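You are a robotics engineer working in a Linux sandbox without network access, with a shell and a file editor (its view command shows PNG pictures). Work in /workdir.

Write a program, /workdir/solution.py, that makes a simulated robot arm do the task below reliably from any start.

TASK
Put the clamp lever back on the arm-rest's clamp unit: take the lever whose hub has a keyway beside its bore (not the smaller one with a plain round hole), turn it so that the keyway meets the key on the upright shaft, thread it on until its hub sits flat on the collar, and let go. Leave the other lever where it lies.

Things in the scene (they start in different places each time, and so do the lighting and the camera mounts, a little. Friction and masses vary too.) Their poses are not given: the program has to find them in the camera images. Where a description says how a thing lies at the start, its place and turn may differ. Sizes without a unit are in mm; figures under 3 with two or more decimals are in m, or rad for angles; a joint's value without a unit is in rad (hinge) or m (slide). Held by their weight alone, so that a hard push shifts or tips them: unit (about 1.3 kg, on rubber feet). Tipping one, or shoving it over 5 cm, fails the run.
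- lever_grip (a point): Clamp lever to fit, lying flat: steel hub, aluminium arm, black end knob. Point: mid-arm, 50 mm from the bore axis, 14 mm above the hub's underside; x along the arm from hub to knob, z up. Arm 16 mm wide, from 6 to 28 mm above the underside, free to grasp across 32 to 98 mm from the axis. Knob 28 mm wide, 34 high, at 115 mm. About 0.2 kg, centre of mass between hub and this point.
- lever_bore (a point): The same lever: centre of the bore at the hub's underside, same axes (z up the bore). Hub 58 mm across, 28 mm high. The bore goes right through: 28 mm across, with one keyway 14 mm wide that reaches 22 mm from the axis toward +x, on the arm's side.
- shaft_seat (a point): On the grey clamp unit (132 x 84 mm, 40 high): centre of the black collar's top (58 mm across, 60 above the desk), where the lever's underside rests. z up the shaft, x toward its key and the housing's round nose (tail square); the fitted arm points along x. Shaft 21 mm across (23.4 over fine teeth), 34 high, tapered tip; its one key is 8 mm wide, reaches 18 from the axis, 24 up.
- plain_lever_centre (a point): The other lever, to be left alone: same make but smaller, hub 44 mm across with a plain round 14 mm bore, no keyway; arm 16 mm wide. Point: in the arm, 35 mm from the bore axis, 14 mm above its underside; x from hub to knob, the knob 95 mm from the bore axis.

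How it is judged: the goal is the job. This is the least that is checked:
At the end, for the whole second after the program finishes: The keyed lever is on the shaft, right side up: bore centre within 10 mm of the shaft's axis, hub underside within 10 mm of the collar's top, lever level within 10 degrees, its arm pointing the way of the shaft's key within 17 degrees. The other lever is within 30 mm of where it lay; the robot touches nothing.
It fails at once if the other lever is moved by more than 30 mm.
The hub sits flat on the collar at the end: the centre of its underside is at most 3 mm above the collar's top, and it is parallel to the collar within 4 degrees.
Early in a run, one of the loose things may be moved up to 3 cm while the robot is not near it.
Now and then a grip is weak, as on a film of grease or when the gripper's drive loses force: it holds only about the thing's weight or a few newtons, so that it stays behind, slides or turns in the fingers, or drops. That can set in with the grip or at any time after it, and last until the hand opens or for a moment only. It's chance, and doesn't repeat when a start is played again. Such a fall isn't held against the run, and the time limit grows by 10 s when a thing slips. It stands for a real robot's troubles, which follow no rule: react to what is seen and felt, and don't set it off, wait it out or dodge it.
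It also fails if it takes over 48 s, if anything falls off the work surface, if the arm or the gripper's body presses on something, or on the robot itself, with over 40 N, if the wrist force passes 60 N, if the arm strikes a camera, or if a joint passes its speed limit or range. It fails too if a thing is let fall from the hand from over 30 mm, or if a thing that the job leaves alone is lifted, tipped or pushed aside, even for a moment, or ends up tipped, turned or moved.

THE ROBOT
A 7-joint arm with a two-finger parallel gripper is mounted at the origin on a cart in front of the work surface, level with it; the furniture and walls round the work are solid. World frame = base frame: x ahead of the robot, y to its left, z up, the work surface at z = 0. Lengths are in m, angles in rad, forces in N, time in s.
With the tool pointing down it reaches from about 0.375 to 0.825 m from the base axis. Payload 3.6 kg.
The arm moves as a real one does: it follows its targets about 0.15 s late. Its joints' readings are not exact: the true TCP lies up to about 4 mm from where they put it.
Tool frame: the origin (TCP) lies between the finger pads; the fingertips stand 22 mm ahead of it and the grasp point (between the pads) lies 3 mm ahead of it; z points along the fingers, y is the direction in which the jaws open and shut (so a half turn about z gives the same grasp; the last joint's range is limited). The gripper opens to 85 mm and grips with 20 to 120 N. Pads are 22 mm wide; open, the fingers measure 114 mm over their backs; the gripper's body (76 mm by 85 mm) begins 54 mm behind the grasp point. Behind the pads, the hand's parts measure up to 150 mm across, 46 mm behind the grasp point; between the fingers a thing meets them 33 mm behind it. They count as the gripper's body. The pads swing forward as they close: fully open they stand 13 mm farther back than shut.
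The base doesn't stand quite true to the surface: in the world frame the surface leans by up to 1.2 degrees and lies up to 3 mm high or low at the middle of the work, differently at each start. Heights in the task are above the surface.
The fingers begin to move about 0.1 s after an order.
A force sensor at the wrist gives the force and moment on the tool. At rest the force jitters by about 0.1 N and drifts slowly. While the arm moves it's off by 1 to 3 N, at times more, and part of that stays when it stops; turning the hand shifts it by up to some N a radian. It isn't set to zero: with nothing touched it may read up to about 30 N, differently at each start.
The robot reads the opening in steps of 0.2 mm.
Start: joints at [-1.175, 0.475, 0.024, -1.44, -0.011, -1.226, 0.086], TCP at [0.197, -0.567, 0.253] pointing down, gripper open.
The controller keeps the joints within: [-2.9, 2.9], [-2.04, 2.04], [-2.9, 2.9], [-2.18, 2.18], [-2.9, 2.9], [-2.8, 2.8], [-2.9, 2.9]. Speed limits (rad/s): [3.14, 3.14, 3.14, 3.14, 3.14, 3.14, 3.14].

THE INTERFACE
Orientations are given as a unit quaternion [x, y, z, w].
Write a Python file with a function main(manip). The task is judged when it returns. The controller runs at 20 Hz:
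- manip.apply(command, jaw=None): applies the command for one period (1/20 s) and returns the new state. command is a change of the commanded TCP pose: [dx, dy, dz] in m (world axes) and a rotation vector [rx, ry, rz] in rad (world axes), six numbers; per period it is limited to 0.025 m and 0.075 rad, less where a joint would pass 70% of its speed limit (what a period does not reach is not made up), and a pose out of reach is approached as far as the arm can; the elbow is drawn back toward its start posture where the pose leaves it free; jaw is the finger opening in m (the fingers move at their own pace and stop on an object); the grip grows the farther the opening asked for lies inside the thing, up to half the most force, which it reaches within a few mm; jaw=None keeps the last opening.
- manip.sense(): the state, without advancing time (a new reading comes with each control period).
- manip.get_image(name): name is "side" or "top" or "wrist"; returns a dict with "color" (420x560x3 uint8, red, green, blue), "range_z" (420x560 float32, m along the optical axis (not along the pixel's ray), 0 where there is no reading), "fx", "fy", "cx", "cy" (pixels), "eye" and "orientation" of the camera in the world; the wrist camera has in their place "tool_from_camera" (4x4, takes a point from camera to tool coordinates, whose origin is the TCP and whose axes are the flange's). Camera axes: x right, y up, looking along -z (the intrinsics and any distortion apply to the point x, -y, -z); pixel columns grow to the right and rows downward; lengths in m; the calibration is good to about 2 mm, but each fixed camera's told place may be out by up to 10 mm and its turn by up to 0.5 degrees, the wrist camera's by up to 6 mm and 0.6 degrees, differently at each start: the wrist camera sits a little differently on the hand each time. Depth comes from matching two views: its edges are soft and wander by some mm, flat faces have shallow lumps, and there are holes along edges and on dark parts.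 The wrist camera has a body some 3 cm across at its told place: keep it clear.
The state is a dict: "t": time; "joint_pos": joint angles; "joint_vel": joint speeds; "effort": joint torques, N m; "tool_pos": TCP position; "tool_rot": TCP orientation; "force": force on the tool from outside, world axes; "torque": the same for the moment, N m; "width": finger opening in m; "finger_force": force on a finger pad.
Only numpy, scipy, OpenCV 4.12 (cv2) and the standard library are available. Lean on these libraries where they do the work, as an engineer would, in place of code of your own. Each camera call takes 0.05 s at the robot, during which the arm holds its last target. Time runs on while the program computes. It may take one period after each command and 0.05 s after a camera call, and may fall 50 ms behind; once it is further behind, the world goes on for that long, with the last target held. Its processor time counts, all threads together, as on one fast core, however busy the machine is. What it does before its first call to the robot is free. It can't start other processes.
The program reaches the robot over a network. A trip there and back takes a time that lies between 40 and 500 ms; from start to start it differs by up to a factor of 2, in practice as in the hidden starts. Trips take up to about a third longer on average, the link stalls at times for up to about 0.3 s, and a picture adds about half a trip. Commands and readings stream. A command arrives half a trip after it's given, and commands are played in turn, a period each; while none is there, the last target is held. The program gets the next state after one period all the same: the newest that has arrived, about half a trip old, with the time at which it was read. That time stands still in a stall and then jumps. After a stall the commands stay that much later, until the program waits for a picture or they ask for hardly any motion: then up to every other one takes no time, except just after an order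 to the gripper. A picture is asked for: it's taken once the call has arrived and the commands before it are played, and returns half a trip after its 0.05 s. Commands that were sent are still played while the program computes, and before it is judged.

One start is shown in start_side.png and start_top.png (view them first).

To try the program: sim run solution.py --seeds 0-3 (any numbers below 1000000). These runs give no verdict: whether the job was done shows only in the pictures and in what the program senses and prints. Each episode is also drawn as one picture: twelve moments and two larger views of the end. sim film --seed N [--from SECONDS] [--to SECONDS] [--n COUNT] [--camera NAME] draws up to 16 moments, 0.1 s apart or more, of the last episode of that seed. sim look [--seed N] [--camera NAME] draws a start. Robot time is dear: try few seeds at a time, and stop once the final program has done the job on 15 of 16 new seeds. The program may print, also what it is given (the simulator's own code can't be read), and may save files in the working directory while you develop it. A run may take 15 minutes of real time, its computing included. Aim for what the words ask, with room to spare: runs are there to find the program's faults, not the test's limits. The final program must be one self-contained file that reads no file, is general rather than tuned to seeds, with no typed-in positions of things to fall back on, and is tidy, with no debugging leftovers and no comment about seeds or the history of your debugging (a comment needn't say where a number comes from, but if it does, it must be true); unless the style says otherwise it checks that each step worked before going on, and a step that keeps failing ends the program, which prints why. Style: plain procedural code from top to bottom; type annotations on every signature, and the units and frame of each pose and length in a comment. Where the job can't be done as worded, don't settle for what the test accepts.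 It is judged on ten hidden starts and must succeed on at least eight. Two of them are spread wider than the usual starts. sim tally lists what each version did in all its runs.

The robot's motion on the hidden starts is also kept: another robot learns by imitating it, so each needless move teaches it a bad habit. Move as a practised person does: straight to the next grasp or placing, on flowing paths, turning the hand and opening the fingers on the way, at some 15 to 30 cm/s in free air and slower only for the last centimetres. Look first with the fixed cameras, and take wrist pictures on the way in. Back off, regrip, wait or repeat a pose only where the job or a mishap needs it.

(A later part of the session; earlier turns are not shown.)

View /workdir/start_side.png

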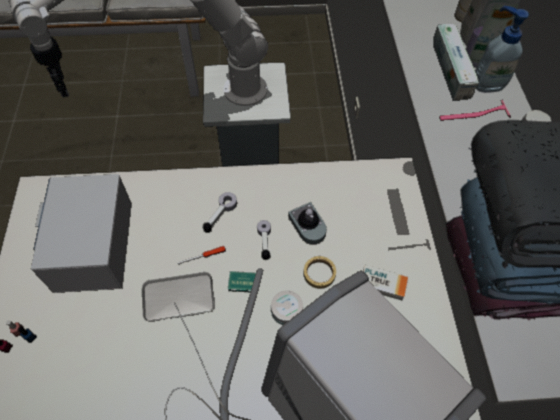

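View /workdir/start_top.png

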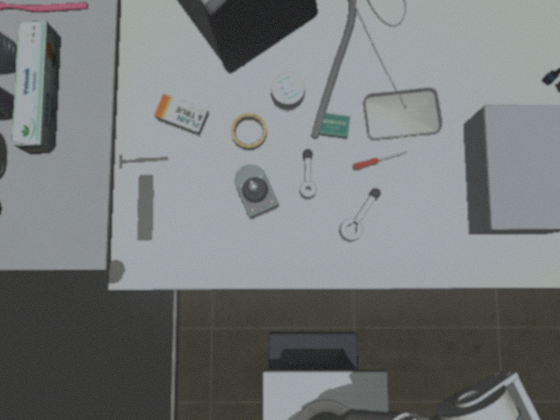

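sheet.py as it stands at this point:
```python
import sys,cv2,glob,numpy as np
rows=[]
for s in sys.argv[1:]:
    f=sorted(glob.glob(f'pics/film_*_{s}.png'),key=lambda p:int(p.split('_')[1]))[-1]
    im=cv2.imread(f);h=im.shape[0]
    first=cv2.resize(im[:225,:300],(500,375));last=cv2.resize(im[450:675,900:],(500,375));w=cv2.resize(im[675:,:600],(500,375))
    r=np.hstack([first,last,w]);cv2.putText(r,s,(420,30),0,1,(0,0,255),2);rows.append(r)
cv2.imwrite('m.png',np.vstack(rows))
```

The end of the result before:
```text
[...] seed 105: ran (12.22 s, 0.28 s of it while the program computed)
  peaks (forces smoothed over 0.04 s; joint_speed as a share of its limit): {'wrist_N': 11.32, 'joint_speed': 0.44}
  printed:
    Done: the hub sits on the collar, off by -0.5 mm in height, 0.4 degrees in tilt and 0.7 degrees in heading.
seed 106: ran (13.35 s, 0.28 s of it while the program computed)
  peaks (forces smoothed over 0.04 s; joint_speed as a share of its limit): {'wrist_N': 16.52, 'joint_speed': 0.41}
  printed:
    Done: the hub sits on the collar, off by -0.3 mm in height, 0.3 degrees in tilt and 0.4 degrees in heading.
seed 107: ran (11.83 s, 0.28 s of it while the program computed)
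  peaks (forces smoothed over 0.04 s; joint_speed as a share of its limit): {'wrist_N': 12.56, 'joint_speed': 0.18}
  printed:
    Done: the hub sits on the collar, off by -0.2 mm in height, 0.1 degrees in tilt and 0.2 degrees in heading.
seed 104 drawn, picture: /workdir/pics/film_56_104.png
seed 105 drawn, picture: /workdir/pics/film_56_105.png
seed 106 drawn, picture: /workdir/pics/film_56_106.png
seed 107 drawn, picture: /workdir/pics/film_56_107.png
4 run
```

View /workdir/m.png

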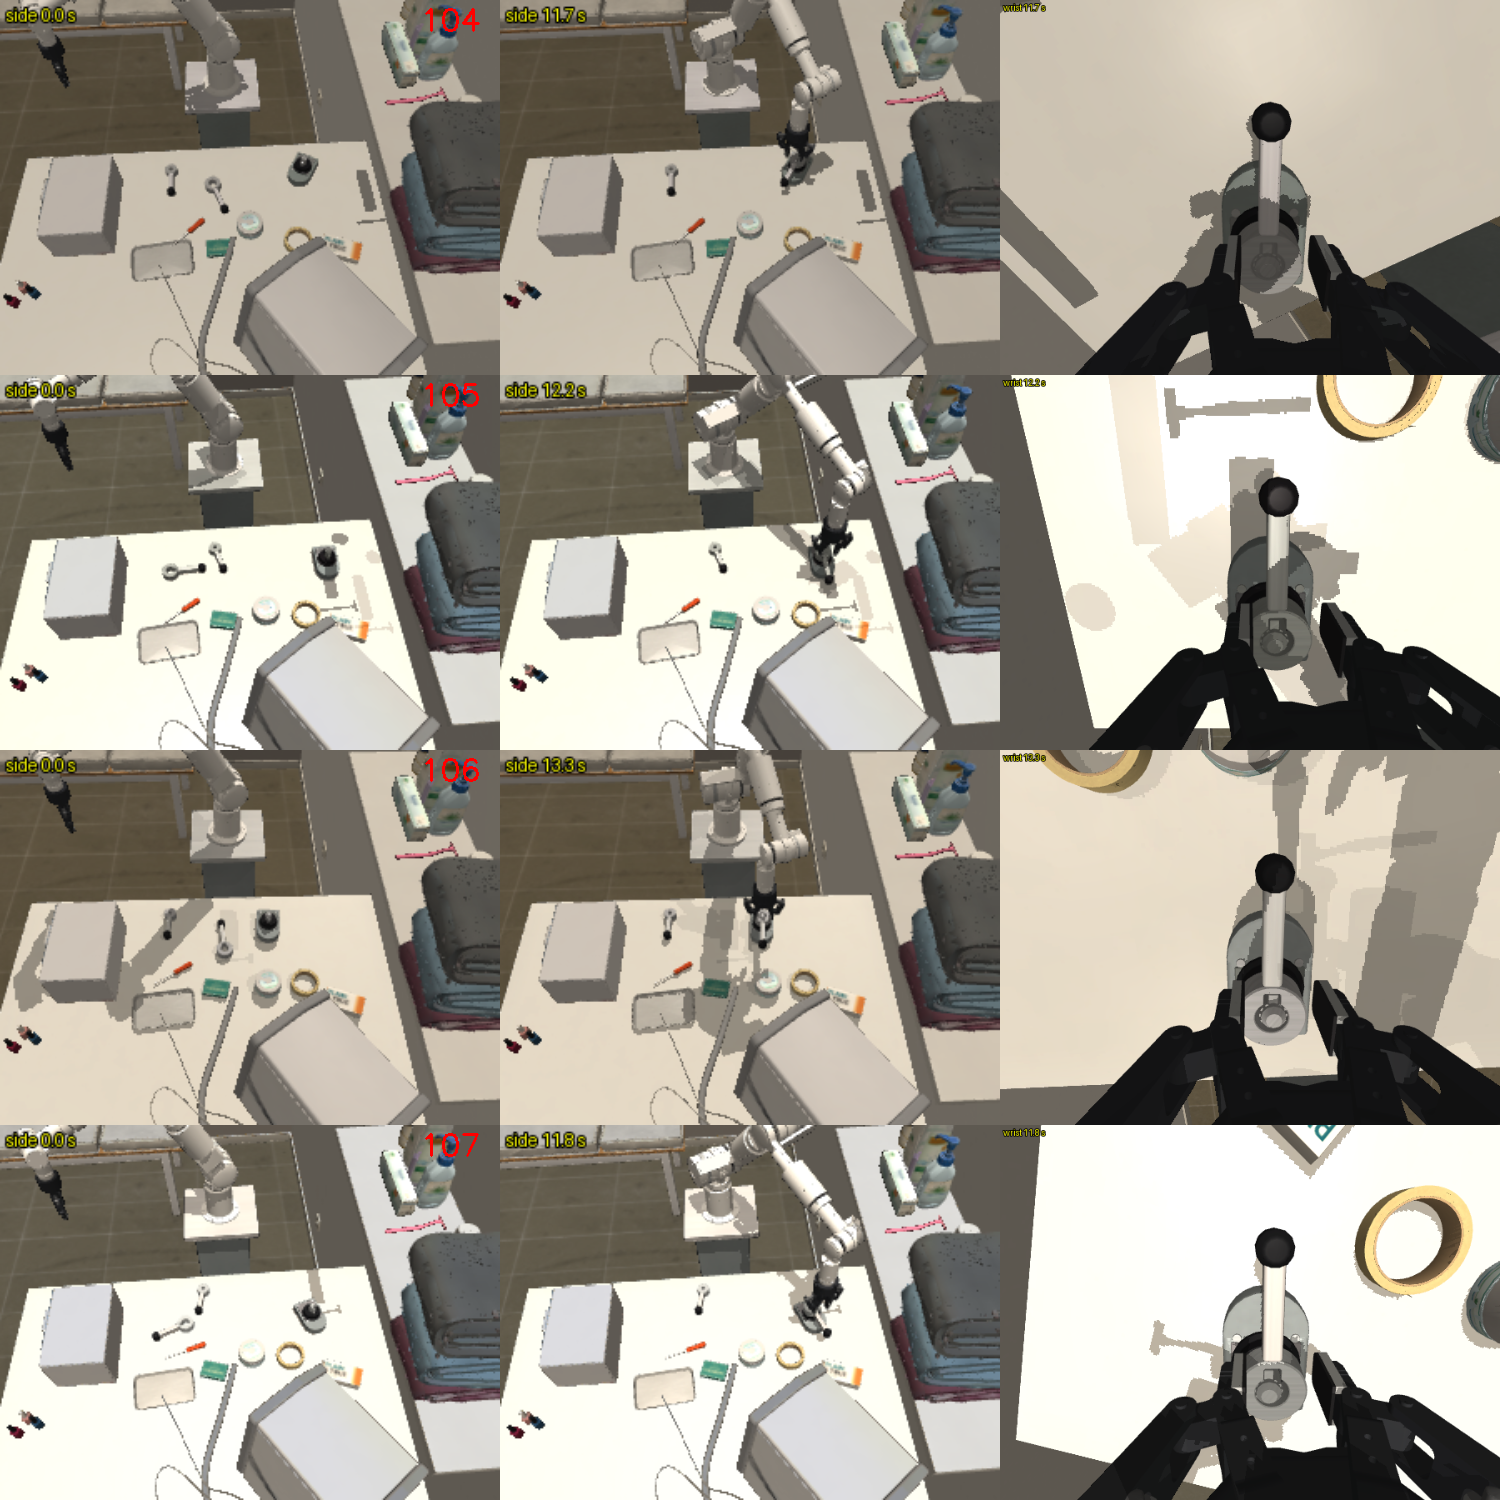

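```bash
cd /workdir && sim run solution.py --seeds 108-111 2>&1 | tail -40; python3 sheet.py 108 109 110 111; sed 's/np.degrees(pitch)\], 1))  #DBG/np.degrees(pitch), np.degrees(roll)], 3))  #DBG/' src.py | cat - wrap.txt > dev.py; sim run dev.py --seeds 104 | grep -v '^    T '
```

View /workdir/m.png

```text
seed 108: ran (12.93 s, 0.28 s of it while the program computed)
  peaks (forces smoothed over 0.04 s; joint_speed as a share of its limit): {'wrist_N': 15.88, 'joint_speed': 0.49}
  printed:
    Done: the hub sits on the collar, off by -0.5 mm in height, 0.2 degrees in tilt and 0.3 degrees in heading.
seed 109: ran (12.09 s, 0.38 s of it while the program computed)
  peaks (forces smoothed over 0.04 s; joint_speed as a share of its limit): {'wrist_N': 17.13, 'joint_speed': 0.36}
  printed:
    Done: the hub sits on the collar, off by 0.1 mm in height, 0.2 degrees in tilt and 0.7 degrees in heading.
seed 110: ran (12.99 s, 0.28 s of it while the program computed)
  peaks (forces smoothed over 0.04 s; joint_speed as a share of its limit): {'wrist_N': 19.13, 'joint_speed': 0.44}
  printed:
    Done: the hub sits on the collar, off by 0.0 mm in height, 0.1 degrees in tilt and 0.6 degrees in heading.
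seed 111: ran (12.99 s, 0.27 s of it while the program computed)
  peaks (forces smoothed over 0.04 s; joint_speed as a share of its limit): {'wrist_N': 19.78, 'joint_speed': 0.54}
  printed:
    Done: the hub sits on the collar, off by 0.6 mm in height, 0.4 degrees in tilt and 0.1 degrees in heading.
seed 108 drawn, picture: /workdir/pics/film_60_108.png
seed 109 drawn, picture: /workdir/pics/film_60_109.png
seed 110 drawn, picture: /workdir/pics/film_60_110.png
seed 111 drawn, picture: /workdir/pics/film_60_111.png
4 run
seed 104: ran (14.77 s, 0.34 s of it while the program computed)
  peaks (forces smoothed over 0.04 s; joint_speed as a share of its limit): {'wrist_N': 13.1, 'joint_speed': 0.46}
  printed:
    far 0.95 0.8 [ 0.488  0.294 -0.489] [ 0.53  -0.04   0.349]
    find 0.76 0.61
    near [ 0.541 -0.048 -0.001  0.353  0.004  0.007] [ 0.05   -0.0022  0.03    0.      0.      0.    ]
    Attempt 1, at 6.1 s: the lever slipped out of the fingers.
    search wrist 0.0 0.73 [ 0.54  -0.05  -0.001  0.349  0.004  0.006]
    find 0.78 0.61
    near [ 0.54  -0.048 -0.001  0.35   0.006  0.006] [ 0.05   -0.0022  0.03    0.      0.      0.    ]
    held [ 0.0506 -0.0019  0.0309  0.      0.0054  0.    ]
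    seat [ 0.4932  0.2695  0.0633 -0.5295  0.0083 -0.0029]
    waited 0 T 10.70 h 35.2 bore [-2.4 -3.3 43.2] shift [0. 0.] F [ 0.5 -0.9  0.5] w 0.0144 62
    offset [ 0.19   0.264 -0.126  0.176  0.394 -0.03 ]
    find 0.68 0.69
    offset [ 0.834 -0.117 -0.491  0.054 -0.444  0.002]
    offset [ 0.834 -0.117 -0.491  0.054 -0.444  0.002]
    Done: the hub sits on the collar, off by -0.5 mm in height, 0.4 degrees in tilt and 0.1 degrees in heading.
    LOG 0.3881_0.0618
seed 104 drawn, picture: /workdir/pics/film_61_104.png
1 run
```

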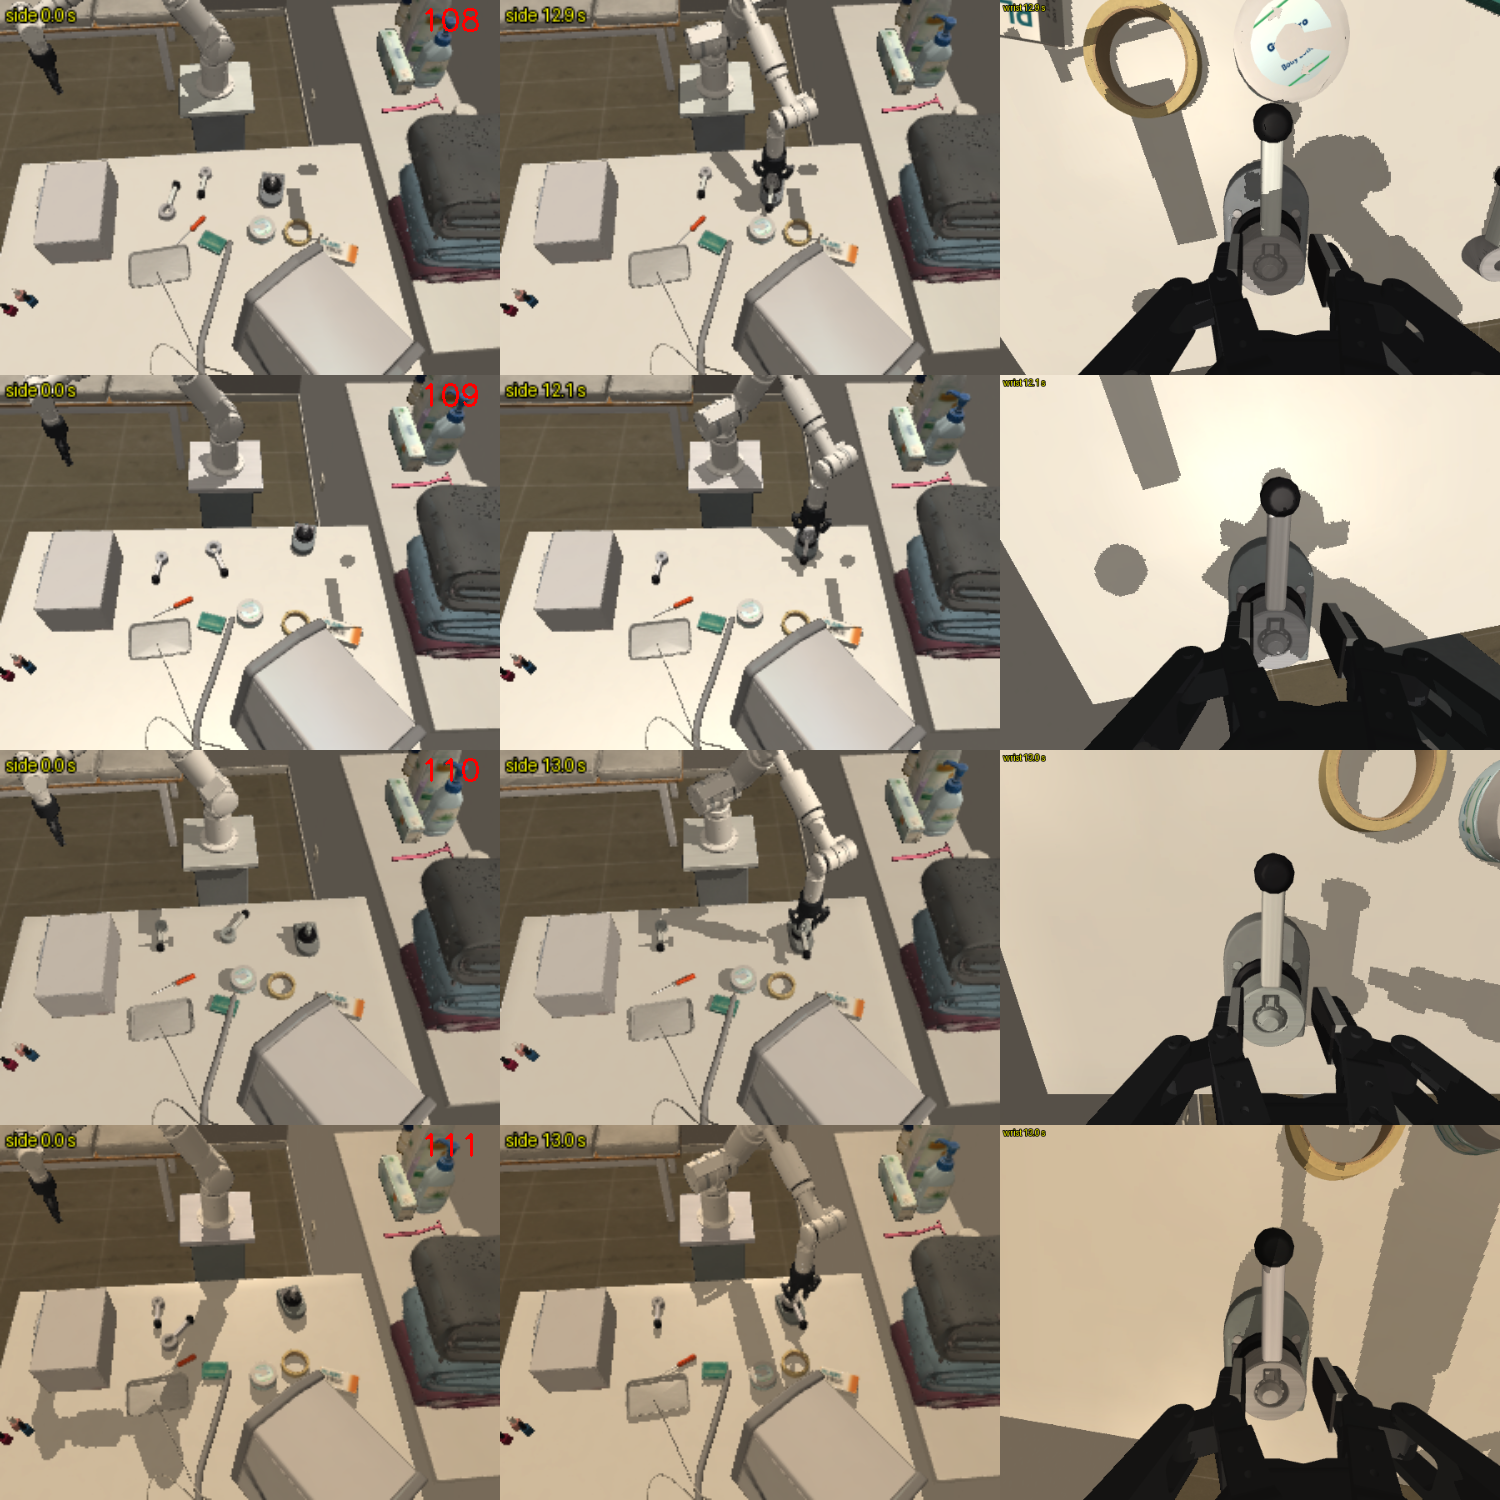

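```bash
cd /workdir && sim run solution.py --seeds 112-115 2>&1 | tail -40; python3 sheet.py 112 113 114 115
```

View /workdir/m.png

```text
seed 112: ran (13.23 s, 0.28 s of it while the program computed)
  peaks (forces smoothed over 0.04 s; joint_speed as a share of its limit): {'wrist_N': 14.82, 'joint_speed': 0.41}
  printed:
    Attempt 1, at 7.2 s: the grip faltered on the way.
    Done: the hub sits on the collar, off by -0.4 mm in height, 0.2 degrees in tilt and 0.4 degrees in heading.
seed 113: ran (12.37 s, 0.28 s of it while the program computed)
  peaks (forces smoothed over 0.04 s; joint_speed as a share of its limit): {'wrist_N': 13.56, 'joint_speed': 0.32}
  printed:
    Done: the hub sits on the collar, off by 0.6 mm in height, 0.3 degrees in tilt and 0.2 degrees in heading.
seed 114: ran (11.79 s, 0.28 s of it while the program computed)
  peaks (forces smoothed over 0.04 s; joint_speed as a share of its limit): {'wrist_N': 11.91, 'joint_speed': 0.14}
  printed:
    Done: the hub sits on the collar, off by -0.1 mm in height, 0.1 degrees in tilt and 0.4 degrees in heading.
seed 115: ran (12.07 s, 0.29 s of it while the program computed)
  peaks (forces smoothed over 0.04 s; joint_speed as a share of its limit): {'wrist_N': 16.55, 'joint_speed': 0.29}
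  printed:
    Done: the hub sits on the collar, off by -0.3 mm in height, 0.1 degrees in tilt and 0.0 degrees in heading.
seed 112 drawn, picture: /workdir/pics/film_65_112.png
seed 113 drawn, picture: /workdir/pics/film_65_113.png
seed 114 drawn, picture: /workdir/pics/film_65_114.png
seed 115 drawn, picture: /workdir/pics/film_65_115.png
4 run
```

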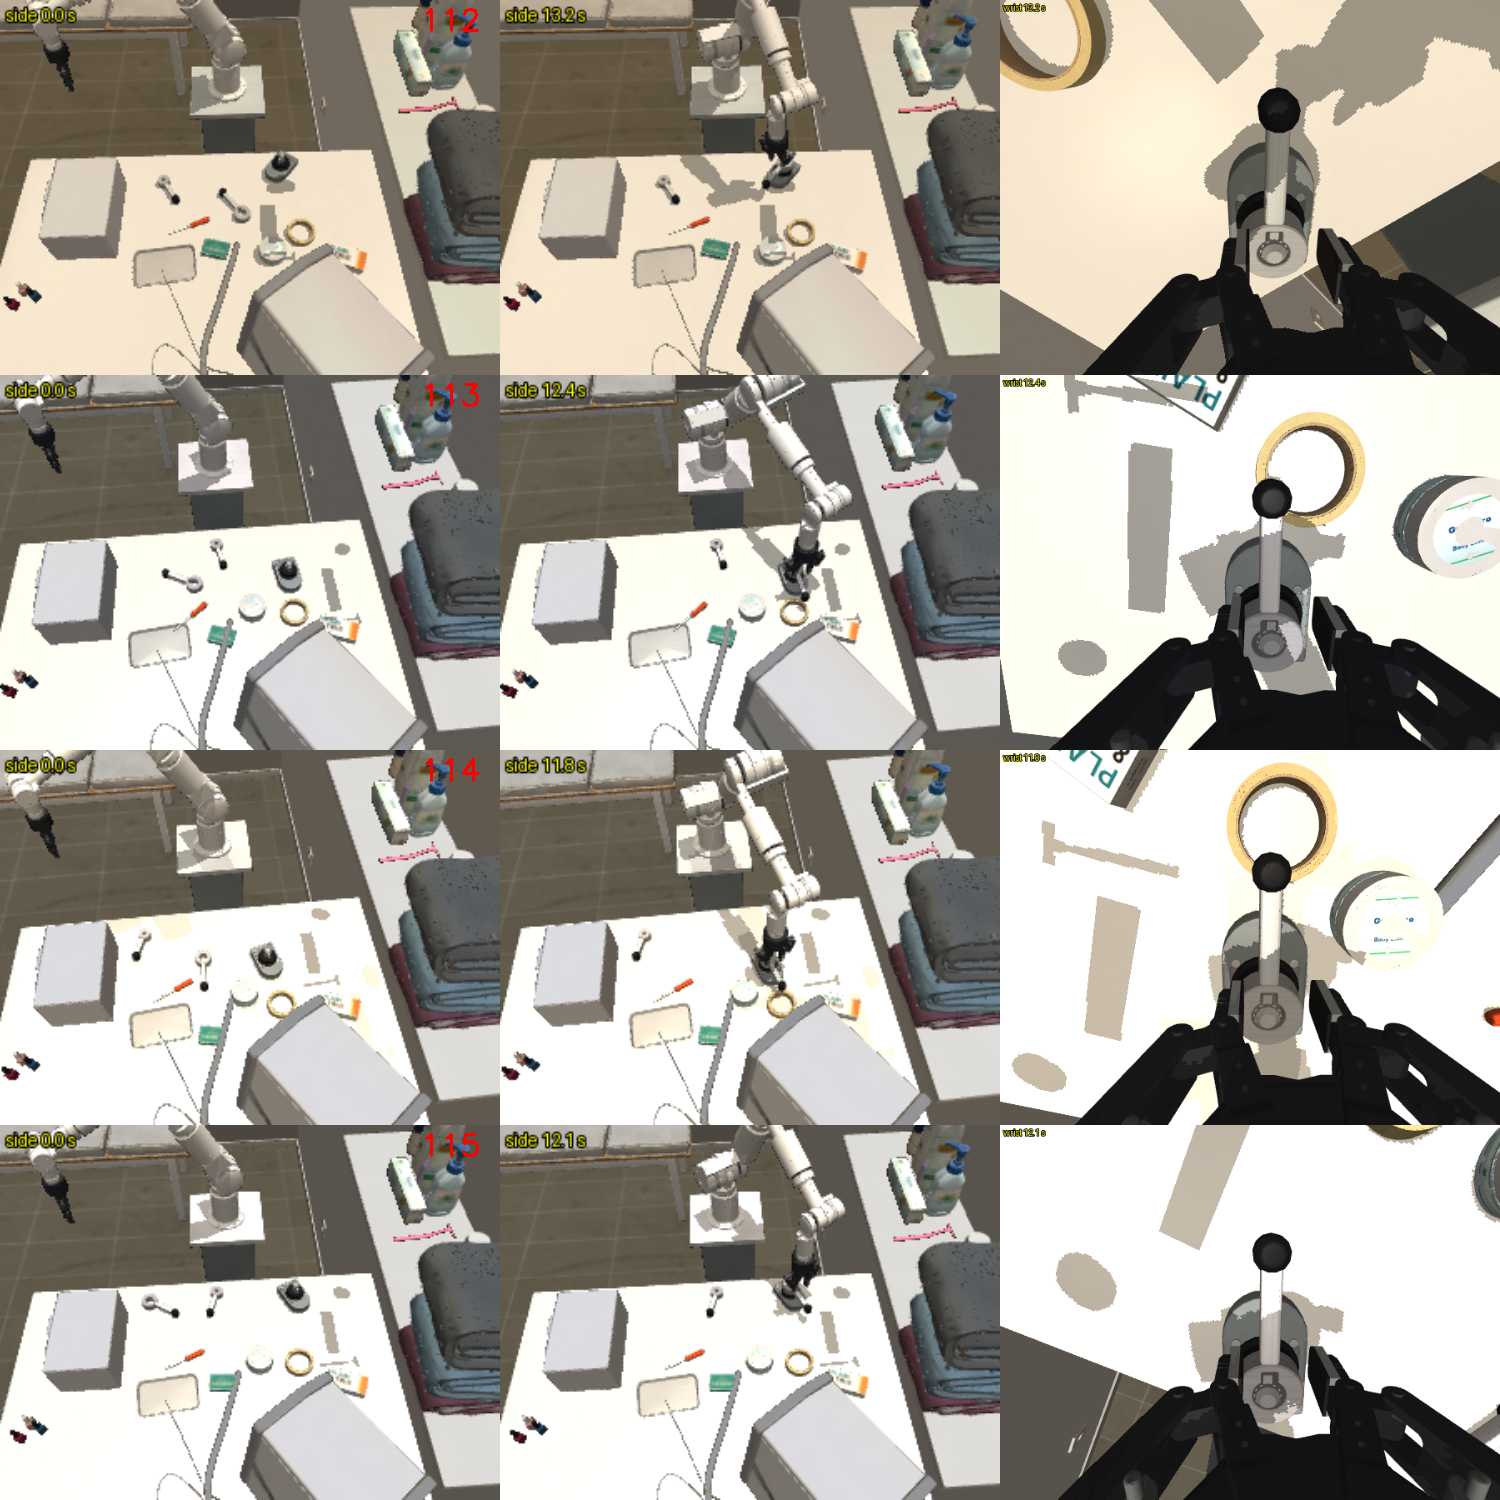

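```bash
cd /workdir && sim film --seed 112 --from 5.6 --to 8.6 --n 16 --camera wrist; sim tally | tail -25; md5sum solution.py; grep -n -i 'seed\|dbg\|debug\|open(' solution.py; grep -n 'print(' solution.py; python3 - <<'EOF'
import ast
t=ast.parse(open('/workdir/solution.py').read())
for f in ast.walk(t):
    if isinstance(f,ast.FunctionDef) and (f.returns is None or any(a.annotation is None for a in f.args.args)): print('unannotated',f.name)
names={n.id for n in ast.walk(t) if isinstance(n,ast.Name) and isinstance(n.ctx,ast.Load)}
print('unused',[f.name for f in t.body if isinstance(f,ast.FunctionDef) and f.name not in names],[n.id for a in t.body if isinstance(a,ast.Assign) for n in ast.walk(a.targets[0]) if isinstance(n,ast.Name) and n.id not in names])
EOF
```

```text
picture: /workdir/pics/part_5_112.png
versions 1-1: 6 runs
version 2, ex.py: 2 runs, on seeds 1,4; peak wrist force 63 N, highest fall 0 mm, largest shift of a thing to be left alone 0 mm
version 3, dev.py: 3 runs, on seeds 1-3; peak wrist force 14 N, highest fall 0 mm, largest shift of a thing to be left alone 0 mm
version 4, dev.py: 6 runs, on seeds 5,10,12,17,19-20; peak wrist force 54 N, highest fall 0 mm, largest shift of a thing to be left alone 0 mm
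version 5, dev.py: 3 runs, on seeds 5,10,20; peak wrist force 12 N, highest fall 125 mm, largest shift of a thing to be left alone 0 mm
version 6, dev.py: 8 runs, on seeds 7-9,11,13-16; peak wrist force 18 N, highest fall 0 mm, largest shift of a thing to be left alone 0 mm
version 7, dev.py: 6 runs, on seeds 7,9,11,13,15-16; peak wrist force 34 N, highest fall 84 mm, largest shift of a thing to be left alone 35 mm
version 8, dev.py: 6 runs, on seeds 7,9,11,13,15-16; peak wrist force 32 N, highest fall 10 mm, largest shift of a thing to be left alone 35 mm
version 9, dev.py: 5 runs, on seeds 5,10,15,17,19; peak wrist force 17 N, highest fall 9 mm, largest shift of a thing to be left alone 0 mm
version 10, ex2.py: 1 runs, on seeds 2; peak wrist force 1 N, highest fall 0 mm, largest shift of a thing to be left alone 0 mm
version 11, dev.py: 2 runs, on seeds 27-28; peak wrist force 11 N, highest fall 0 mm, largest shift of a thing to be left alone 0 mm
version 12, solution.py as it stands: 16 runs, on seeds 100-115; peak wrist force 20 N, highest fall 0 mm, largest shift of a thing to be left alone 0 mm
version 13, dev.py: 1 runs, on seeds 104; peak wrist force 13 N, highest fall 0 mm, largest shift of a thing to be left alone 0 mm
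65cf49e81b52becc734b567bb58800a7  solution.py
822:        print("Stopped: the top camera sees no clamp unit.")
835:        print(f"Attempt {attempt}, at {arm['state']['t']:.1f} s: {trouble}.")
837:        print(f"Stopped after {ATTEMPTS} attempts: {trouble}.")
840:    print(f"Done: the hub sits on the collar, off by {1000 * up:.1f} mm in height, "
unused ['main'] []
```

View /workdir/pics/part_5_112.png

```bash
cd /workdir && sim tally | head -20; cat wrap2.txt; ls -t pics | head -70 | tr '\n' ' '; ls -lt --time-style=full-iso d | head -30
```

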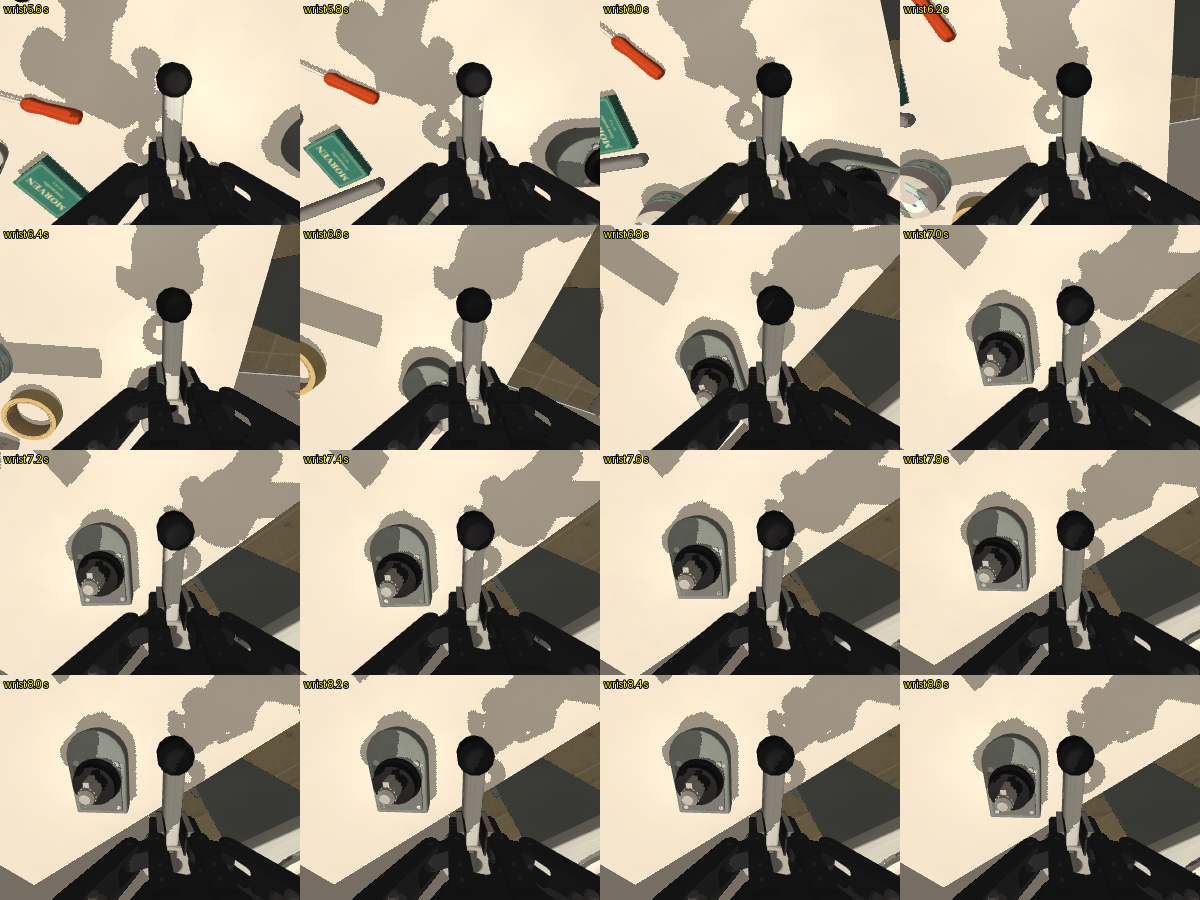

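```text
versions 1-1: 6 runs
version 2, ex.py: 2 runs, on seeds 1,4; peak wrist force 63 N, highest fall 0 mm, largest shift of a thing to be left alone 0 mm
version 3, dev.py: 3 runs, on seeds 1-3; peak wrist force 14 N, highest fall 0 mm, largest shift of a thing to be left alone 0 mm
version 4, dev.py: 6 runs, on seeds 5,10,12,17,19-20; peak wrist force 54 N, highest fall 0 mm, largest shift of a thing to be left alone 0 mm
version 5, dev.py: 3 runs, on seeds 5,10,20; peak wrist force 12 N, highest fall 125 mm, largest shift of a thing to be left alone 0 mm
version 6, dev.py: 8 runs, on seeds 7-9,11,13-16; peak wrist force 18 N, highest fall 0 mm, largest shift of a thing to be left alone 0 mm
version 7, dev.py: 6 runs, on seeds 7,9,11,13,15-16; peak wrist force 34 N, highest fall 84 mm, largest shift of a thing to be left alone 35 mm
version 8, dev.py: 6 runs, on seeds 7,9,11,13,15-16; peak wrist force 32 N, highest fall 10 mm, largest shift of a thing to be left alone 35 mm
version 9, dev.py: 5 runs, on seeds 5,10,15,17,19; peak wrist force 17 N, highest fall 9 mm, largest shift of a thing to be left alone 0 mm
version 10, ex2.py: 1 runs, on seeds 2; peak wrist force 1 N, highest fall 0 mm, largest shift of a thing to be left alone 0 mm
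version 11, dev.py: 2 runs, on seeds 27-28; peak wrist force 11 N, highest fall 0 mm, largest shift of a thing to be left alone 0 mm
version 12, solution.py as it stands: 16 runs, on seeds 100-115; peak wrist force 20 N, highest fall 0 mm, largest shift of a thing to be left alone 0 mm
version 13, dev.py: 1 runs, on seeds 104; peak wrist force 13 N, highest fall 0 mm, largest shift of a thing to be left alone 0 mm

# dev only: emulate mishaps; plan chosen per start
_apply=Rec.apply;G={'thread':0,'plan':{}}
def apply(s,c,jaw=None):
    if not hasattr(s,'plan'):
        k='%.4f'%s.pics[0][1]['eye'][0];s.plan=G['plan']=PLANS.get(k,PLANS.get('*',{}));s.n=None;s.jaw=None;s.over=False;print('plan',k,s.plan)
    if jaw is not None:s.jaw=jaw
    P=s.plan.get('jaw')
    if P and s.n is None and (G['thread'] if P[0]=='T' else s.log and s.log[-1][2]['finger_force']>45):s.n=0
    if s.n is not None and not s.over:
        s.n+=1;_,a,b,w=P
        if s.jaw>0.02 or s.n>=a+b or (s.n>a+3 and s.log[-1][2]['finger_force']<.3):s.over=True;jaw=s.jaw
        elif s.n>=a:jaw=w
    return _apply(s,c,jaw)
Rec.apply=apply
_thread=thread
def thread(arm,grip,seat):
    G['thread']+=1
    if G['thread']==1 and 'seat' in G['plan']: seat=seat@frame(*G['plan']['seat'])
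    return _thread(arm,grip,seat)

_survey=survey
def survey(arm,banks):
    sc=_survey(arm,banks);k='%.4f'%sc['view']['eye'][0];P=PLANS.get(k,{})
    if 'guess' in P: sc['seat']=sc['seat']@frame(*P['guess'])
    if 'wall' in P: sc['tall']=np.vstack([sc['tall']]+[(sc['lever']@frame(P['wall'],y,.17))[:3,3] for y in np.arange(-.1,.1,.01)])
    return sc
part_5_112.png film_65_115.png film_65_114.png film_65_113.png film_65_112.png film_61_104.png film_60_111.png film_60_110.png film_60_109.png film_60_108.png film_56_107.png film_56_106.png film_56_105.png film_56_104.png film_52_103.png film_52_102.png film_52_101.png film_52_100.png film_48_28.png film_48_27.png film_46_2.png film_45_19.png film_45_17.png film_45_15.png film_45_10.png film_45_5.png film_40_16.png film_40_15.png film_40_13.png film_40_11.png film_40_9.png film_40_7.png part_4_15.png part_3_9.png film_34_16.png film_34_15.png film_34_13.png film_34_11.png film_34_9.png film_34_7.png film_28_16.png film_28_15.png film_28_14.png film_28_13.png film_28_11.png film_28_9.png film_28_8.png film_28_7.png film_20_20.png film_20_10.png film_20_5.png part_2_12.png film_17_20.png film_17_19.png film_17_17.png film_17_12.png film_17_10.png film_17_5.png film_11_3.png film_11_2.png film_11_1.png look_28.png look_27.png look_26.png look_25.png look_24.png look_23.png look_22.png look_21.png look_20.png total 276796
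-rw-r--r-- 1 agent agent 10035464 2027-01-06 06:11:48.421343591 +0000 r_0.3881_0.0618.pkl
-rw-r--r-- 1 agent agent 10033590 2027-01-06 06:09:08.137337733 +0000 r_0.3734_0.0765.pkl
-rw-r--r-- 1 agent agent  8354710 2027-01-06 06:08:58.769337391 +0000 r_0.3556_0.0918.pkl
-rw-r--r-- 1 agent agent 11663971 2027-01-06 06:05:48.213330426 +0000 r_0.3690_0.0739.pkl
-rw-r--r-- 1 agent agent 11660576 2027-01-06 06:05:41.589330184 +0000 r_0.3785_0.0578.pkl
-rw-r--r-- 1 agent agent 11653421 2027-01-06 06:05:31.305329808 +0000 r_0.4096_0.0781.pkl
-rw-r--r-- 1 agent agent  8377015 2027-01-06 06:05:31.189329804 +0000 r_0.3900_0.0829.pkl
-rw-r--r-- 1 agent agent  8355396 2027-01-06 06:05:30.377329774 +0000 r_0.3782_0.0709.pkl
-rw-r--r-- 1 agent agent 13388114 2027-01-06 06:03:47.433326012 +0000 r_0.3765_0.1013.pkl
-rw-r--r-- 1 agent agent 28103104 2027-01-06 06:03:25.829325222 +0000 r_0.3965_0.1021.pkl
-rw-r--r-- 1 agent agent 11740175 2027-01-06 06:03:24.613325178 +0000 r_0.3658_0.1021.pkl
-rw-r--r-- 1 agent agent 11735254 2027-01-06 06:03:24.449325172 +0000 r_0.3866_0.0824.pkl
-rw-r--r-- 1 agent agent 11737097 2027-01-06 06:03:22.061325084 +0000 r_0.4173_0.0746.pkl
-rw-r--r-- 1 agent agent 13331010 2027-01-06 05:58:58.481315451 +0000 r_0.3643_0.1042.pkl
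-rw-r--r-- 1 agent agent 10052713 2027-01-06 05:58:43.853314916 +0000 r_0.3861_0.1016.pkl
-rw-r--r-- 1 agent agent 16675714 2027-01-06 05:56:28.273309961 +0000 r_0.3913_0.1186.pkl
-rw-r--r-- 1 agent agent 11750325 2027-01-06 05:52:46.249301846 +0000 r_0.3619_0.1009.pkl
-rw-r--r-- 1 agent agent  8396567 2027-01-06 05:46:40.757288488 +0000 r_0.3760_0.0801.pkl
-rw-r--r-- 1 agent agent  8374989 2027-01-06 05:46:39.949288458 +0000 r_0.4216_0.0992.pkl
-rw-r--r-- 1 agent agent  8384263 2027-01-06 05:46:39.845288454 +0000 r_0.3839_0.0689.pkl
-rw-r--r-- 1 agent agent 19929466 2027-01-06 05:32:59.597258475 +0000 ex_222.pkl
-rw-r--r-- 1 agent agent  4940928 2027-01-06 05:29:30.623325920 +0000 dump_1799213370623026610.pkl
-rw-r--r-- 1 agent agent  4940928 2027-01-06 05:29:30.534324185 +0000 dump_1799213370534028515.pkl
-rw-r--r-- 1 agent agent  4940928 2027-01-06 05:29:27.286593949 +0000 dump_1799213367286301439.pkl
-rw-r--r-- 1 agent agent  4940928 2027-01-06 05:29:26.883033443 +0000 dump_1799213366881487643.pkl
-rw-r--r-- 1 agent agent  4940928 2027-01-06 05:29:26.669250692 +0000 dump_1799213366668618656.pkl
-rw-r--r-- 1 agent agent  4940928 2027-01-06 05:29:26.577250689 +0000 dump_1799213366576118761.pkl
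```

```bash
cd /workdir && sim film --seed 112 --from 6.1 --to 7.2 --n 12 --camera side; python3 - <<'EOF'
import cv2,numpy as np
for b in (34,40):
    rows=[]
    for s in (7,9,11,13,15,16):
        im=cv2.imread(f'pics/film_{b}_{s}.png');a=im[70:215,20:260];z=im[520:665,920:1160]
        d=np.dstack([cv2.cvtColor(a,6)]*2+[cv2.cvtColor(z,6)])
        r=cv2.resize(np.hstack([a,z,d]),None,fx=2,fy=2,interpolation=cv2.INTER_CUBIC);cv2.putText(r,f'{b}_{s}',(5,25),0,.8,(0,0,255),2);rows.append(r)
    cv2.imwrite(f'm{b}.png',np.vstack(rows))
EOF
```

View /workdir/pics/part_6_112.png

View /workdir/m40.png

```text
picture: /workdir/pics/part_6_112.png
```

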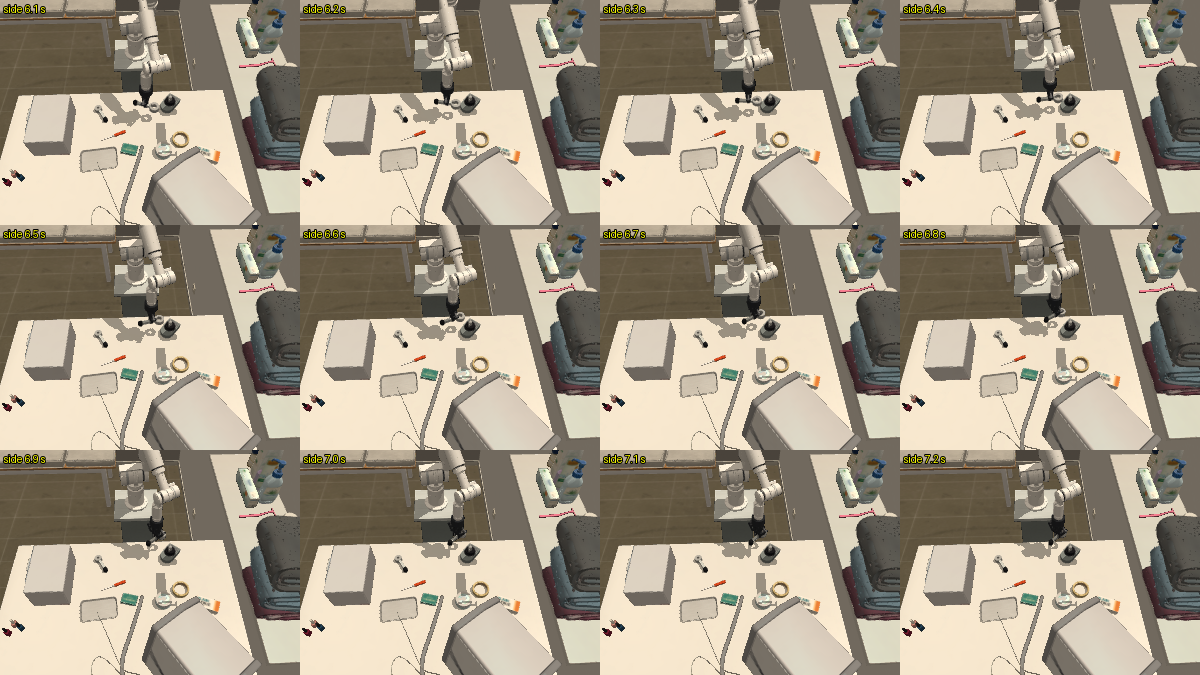

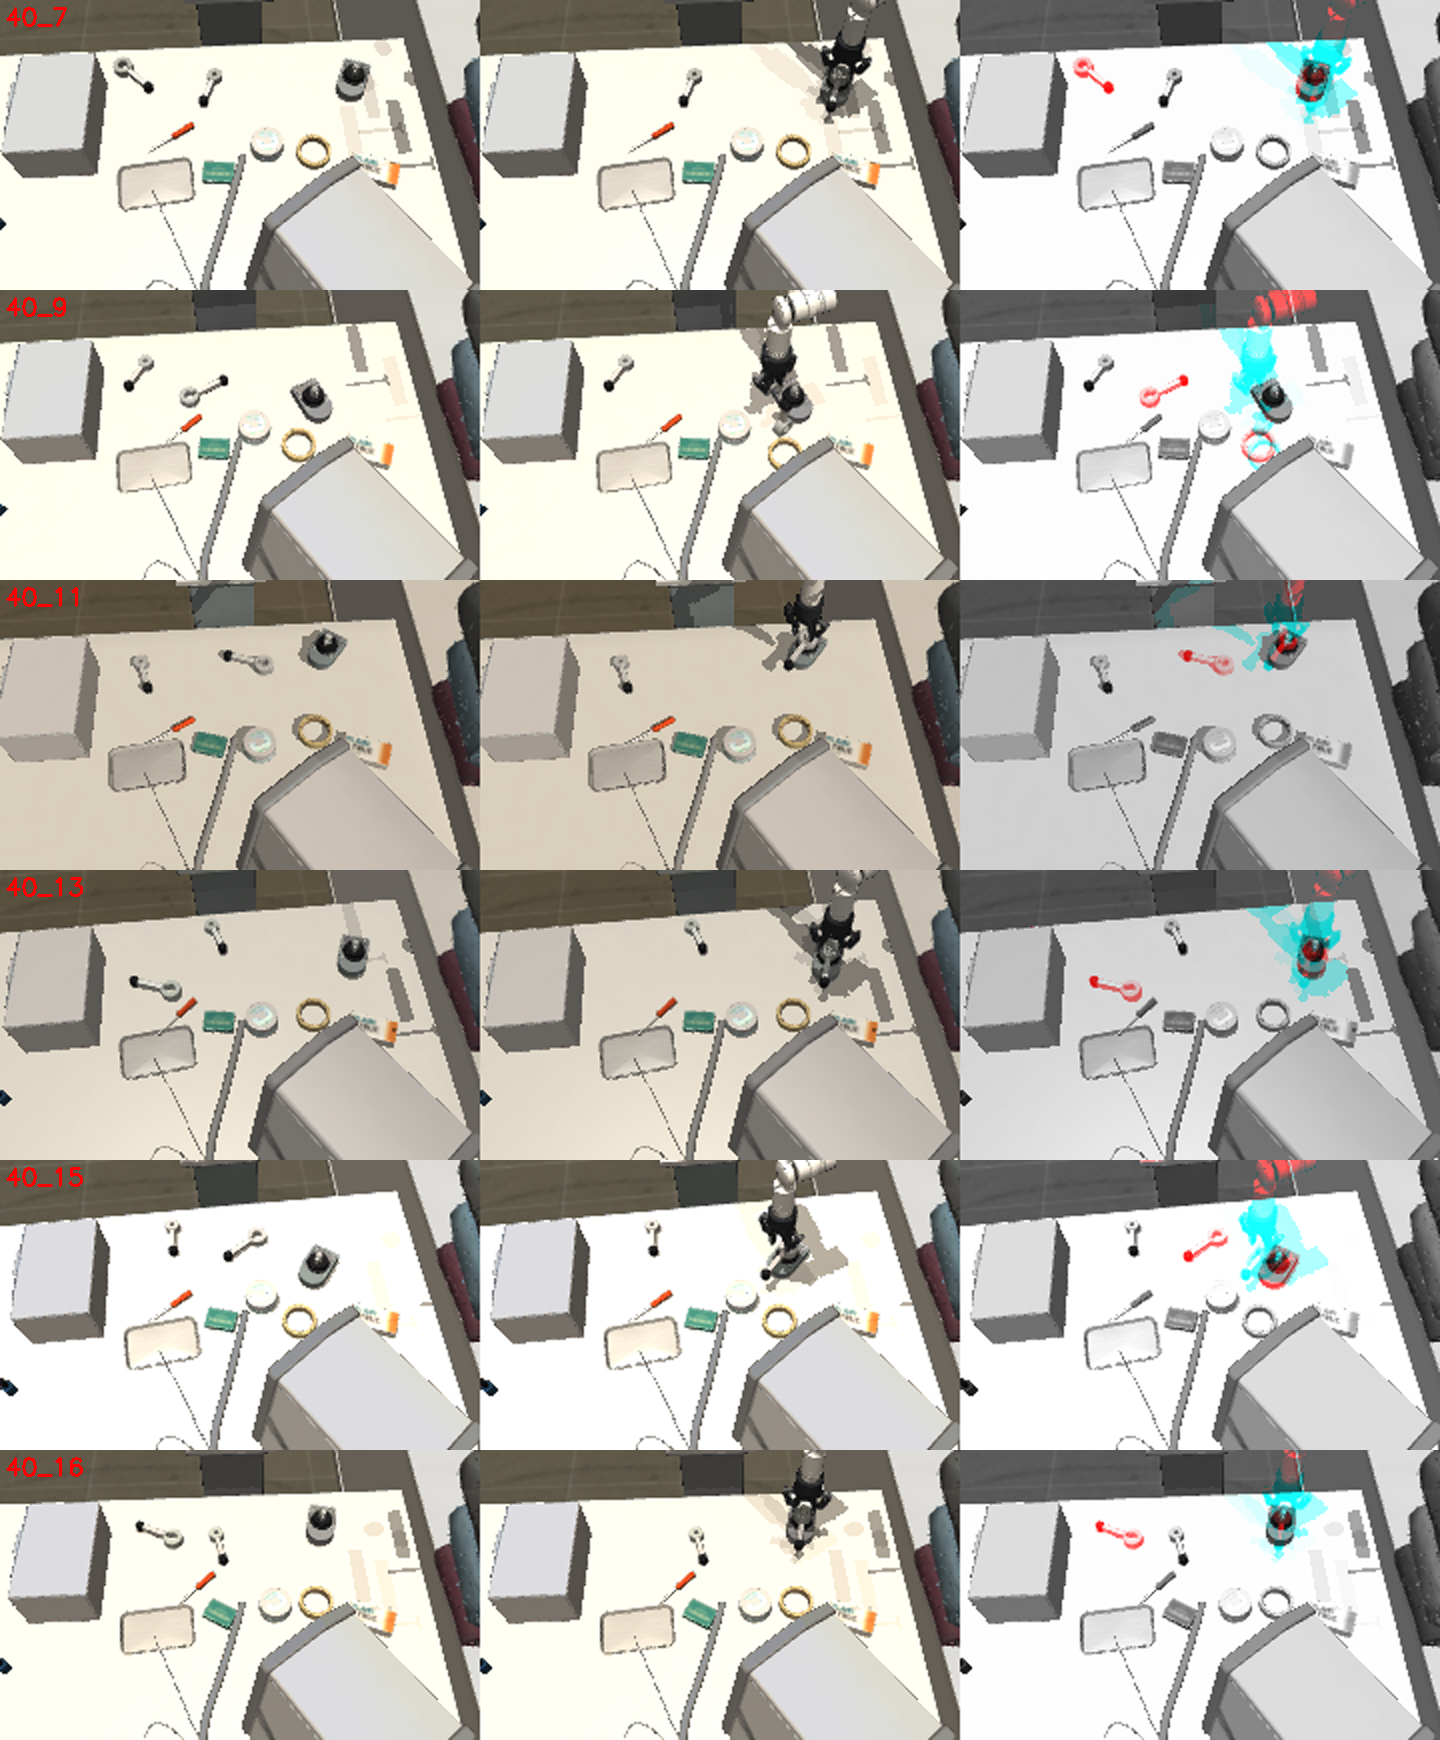

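```bash
cd /workdir && sim film --seed 9 --from 6.2 --to 9.2 --n 16 --camera side; f=$(ls -t pics/part_*_9.png | head -1); python3 - "$f" <<'EOF'
import cv2,sys,numpy as np
im=cv2.imread(sys.argv[1]);t=[]
for r in range(4):
    row=[]
    for c in range(4):
        f=im[r*225:(r+1)*225,c*300:(c+1)*300];x=cv2.resize(f[70:170,110:230],None,fx=3,fy=3,interpolation=cv2.INTER_CUBIC);x[:24,:120]=cv2.resize(f[:12,:60],None,fx=2,fy=2);row.append(x)
    t.append(np.hstack(row))
cv2.imwrite('m.png',np.vstack(t))
EOF
```

View /workdir/m.png

```text
picture: /workdir/pics/part_7_9.png
```

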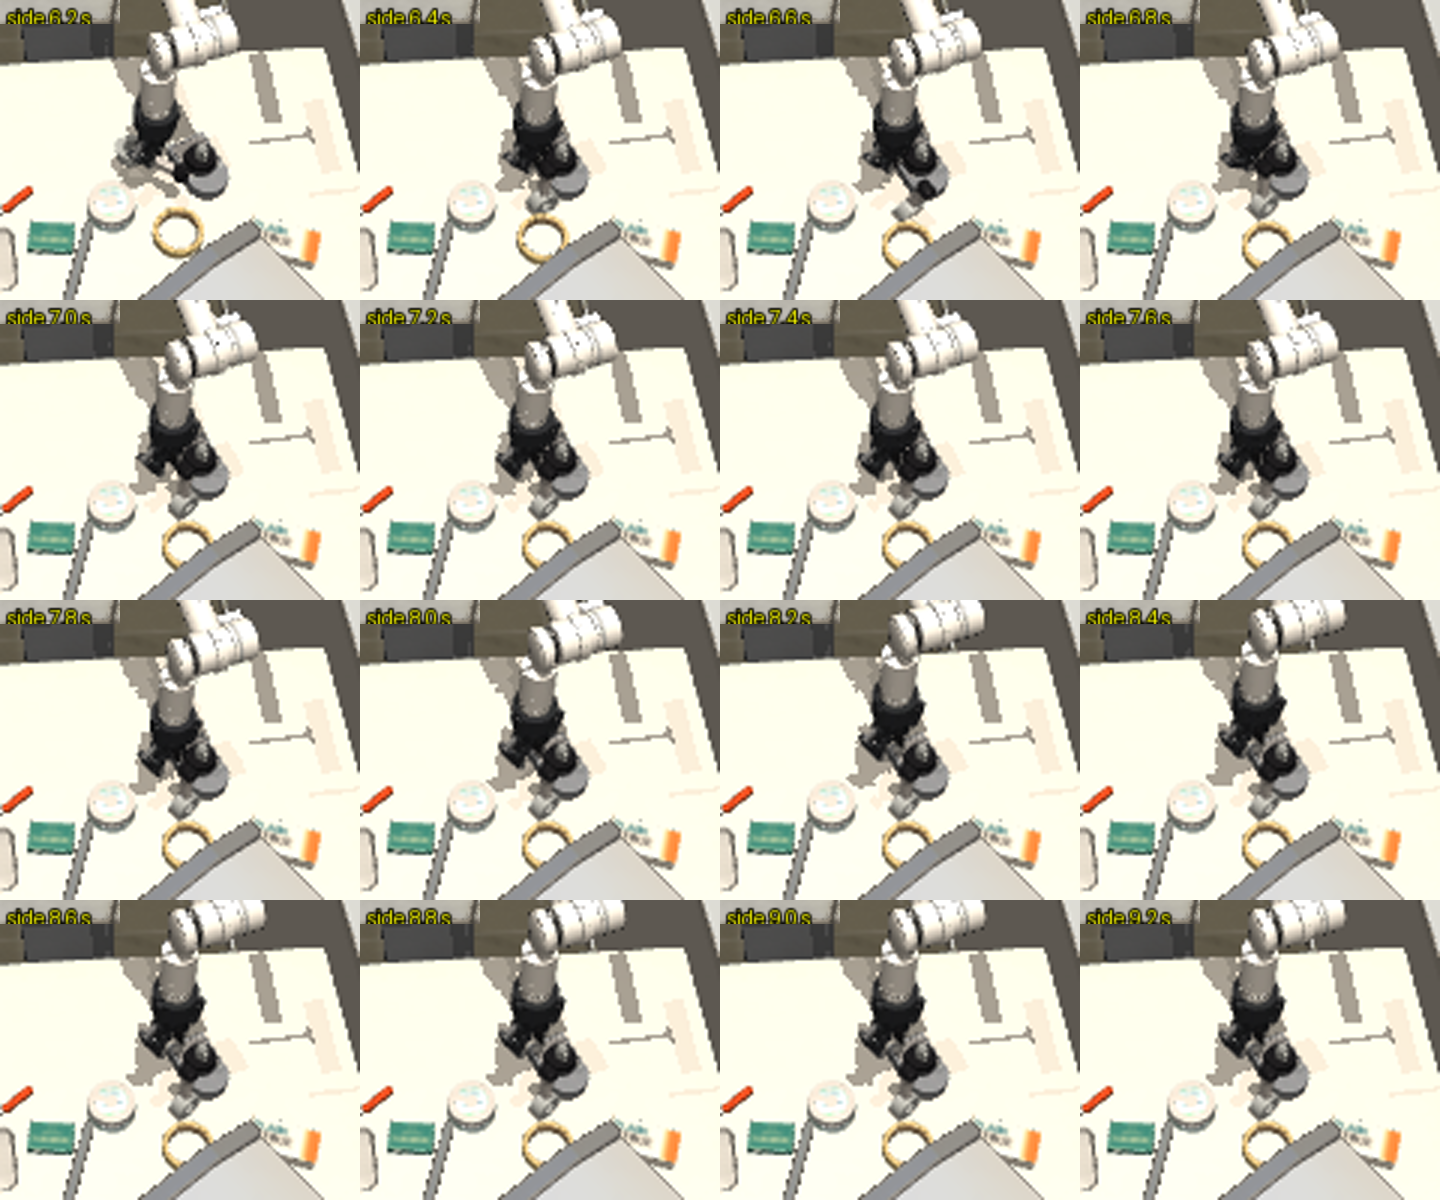

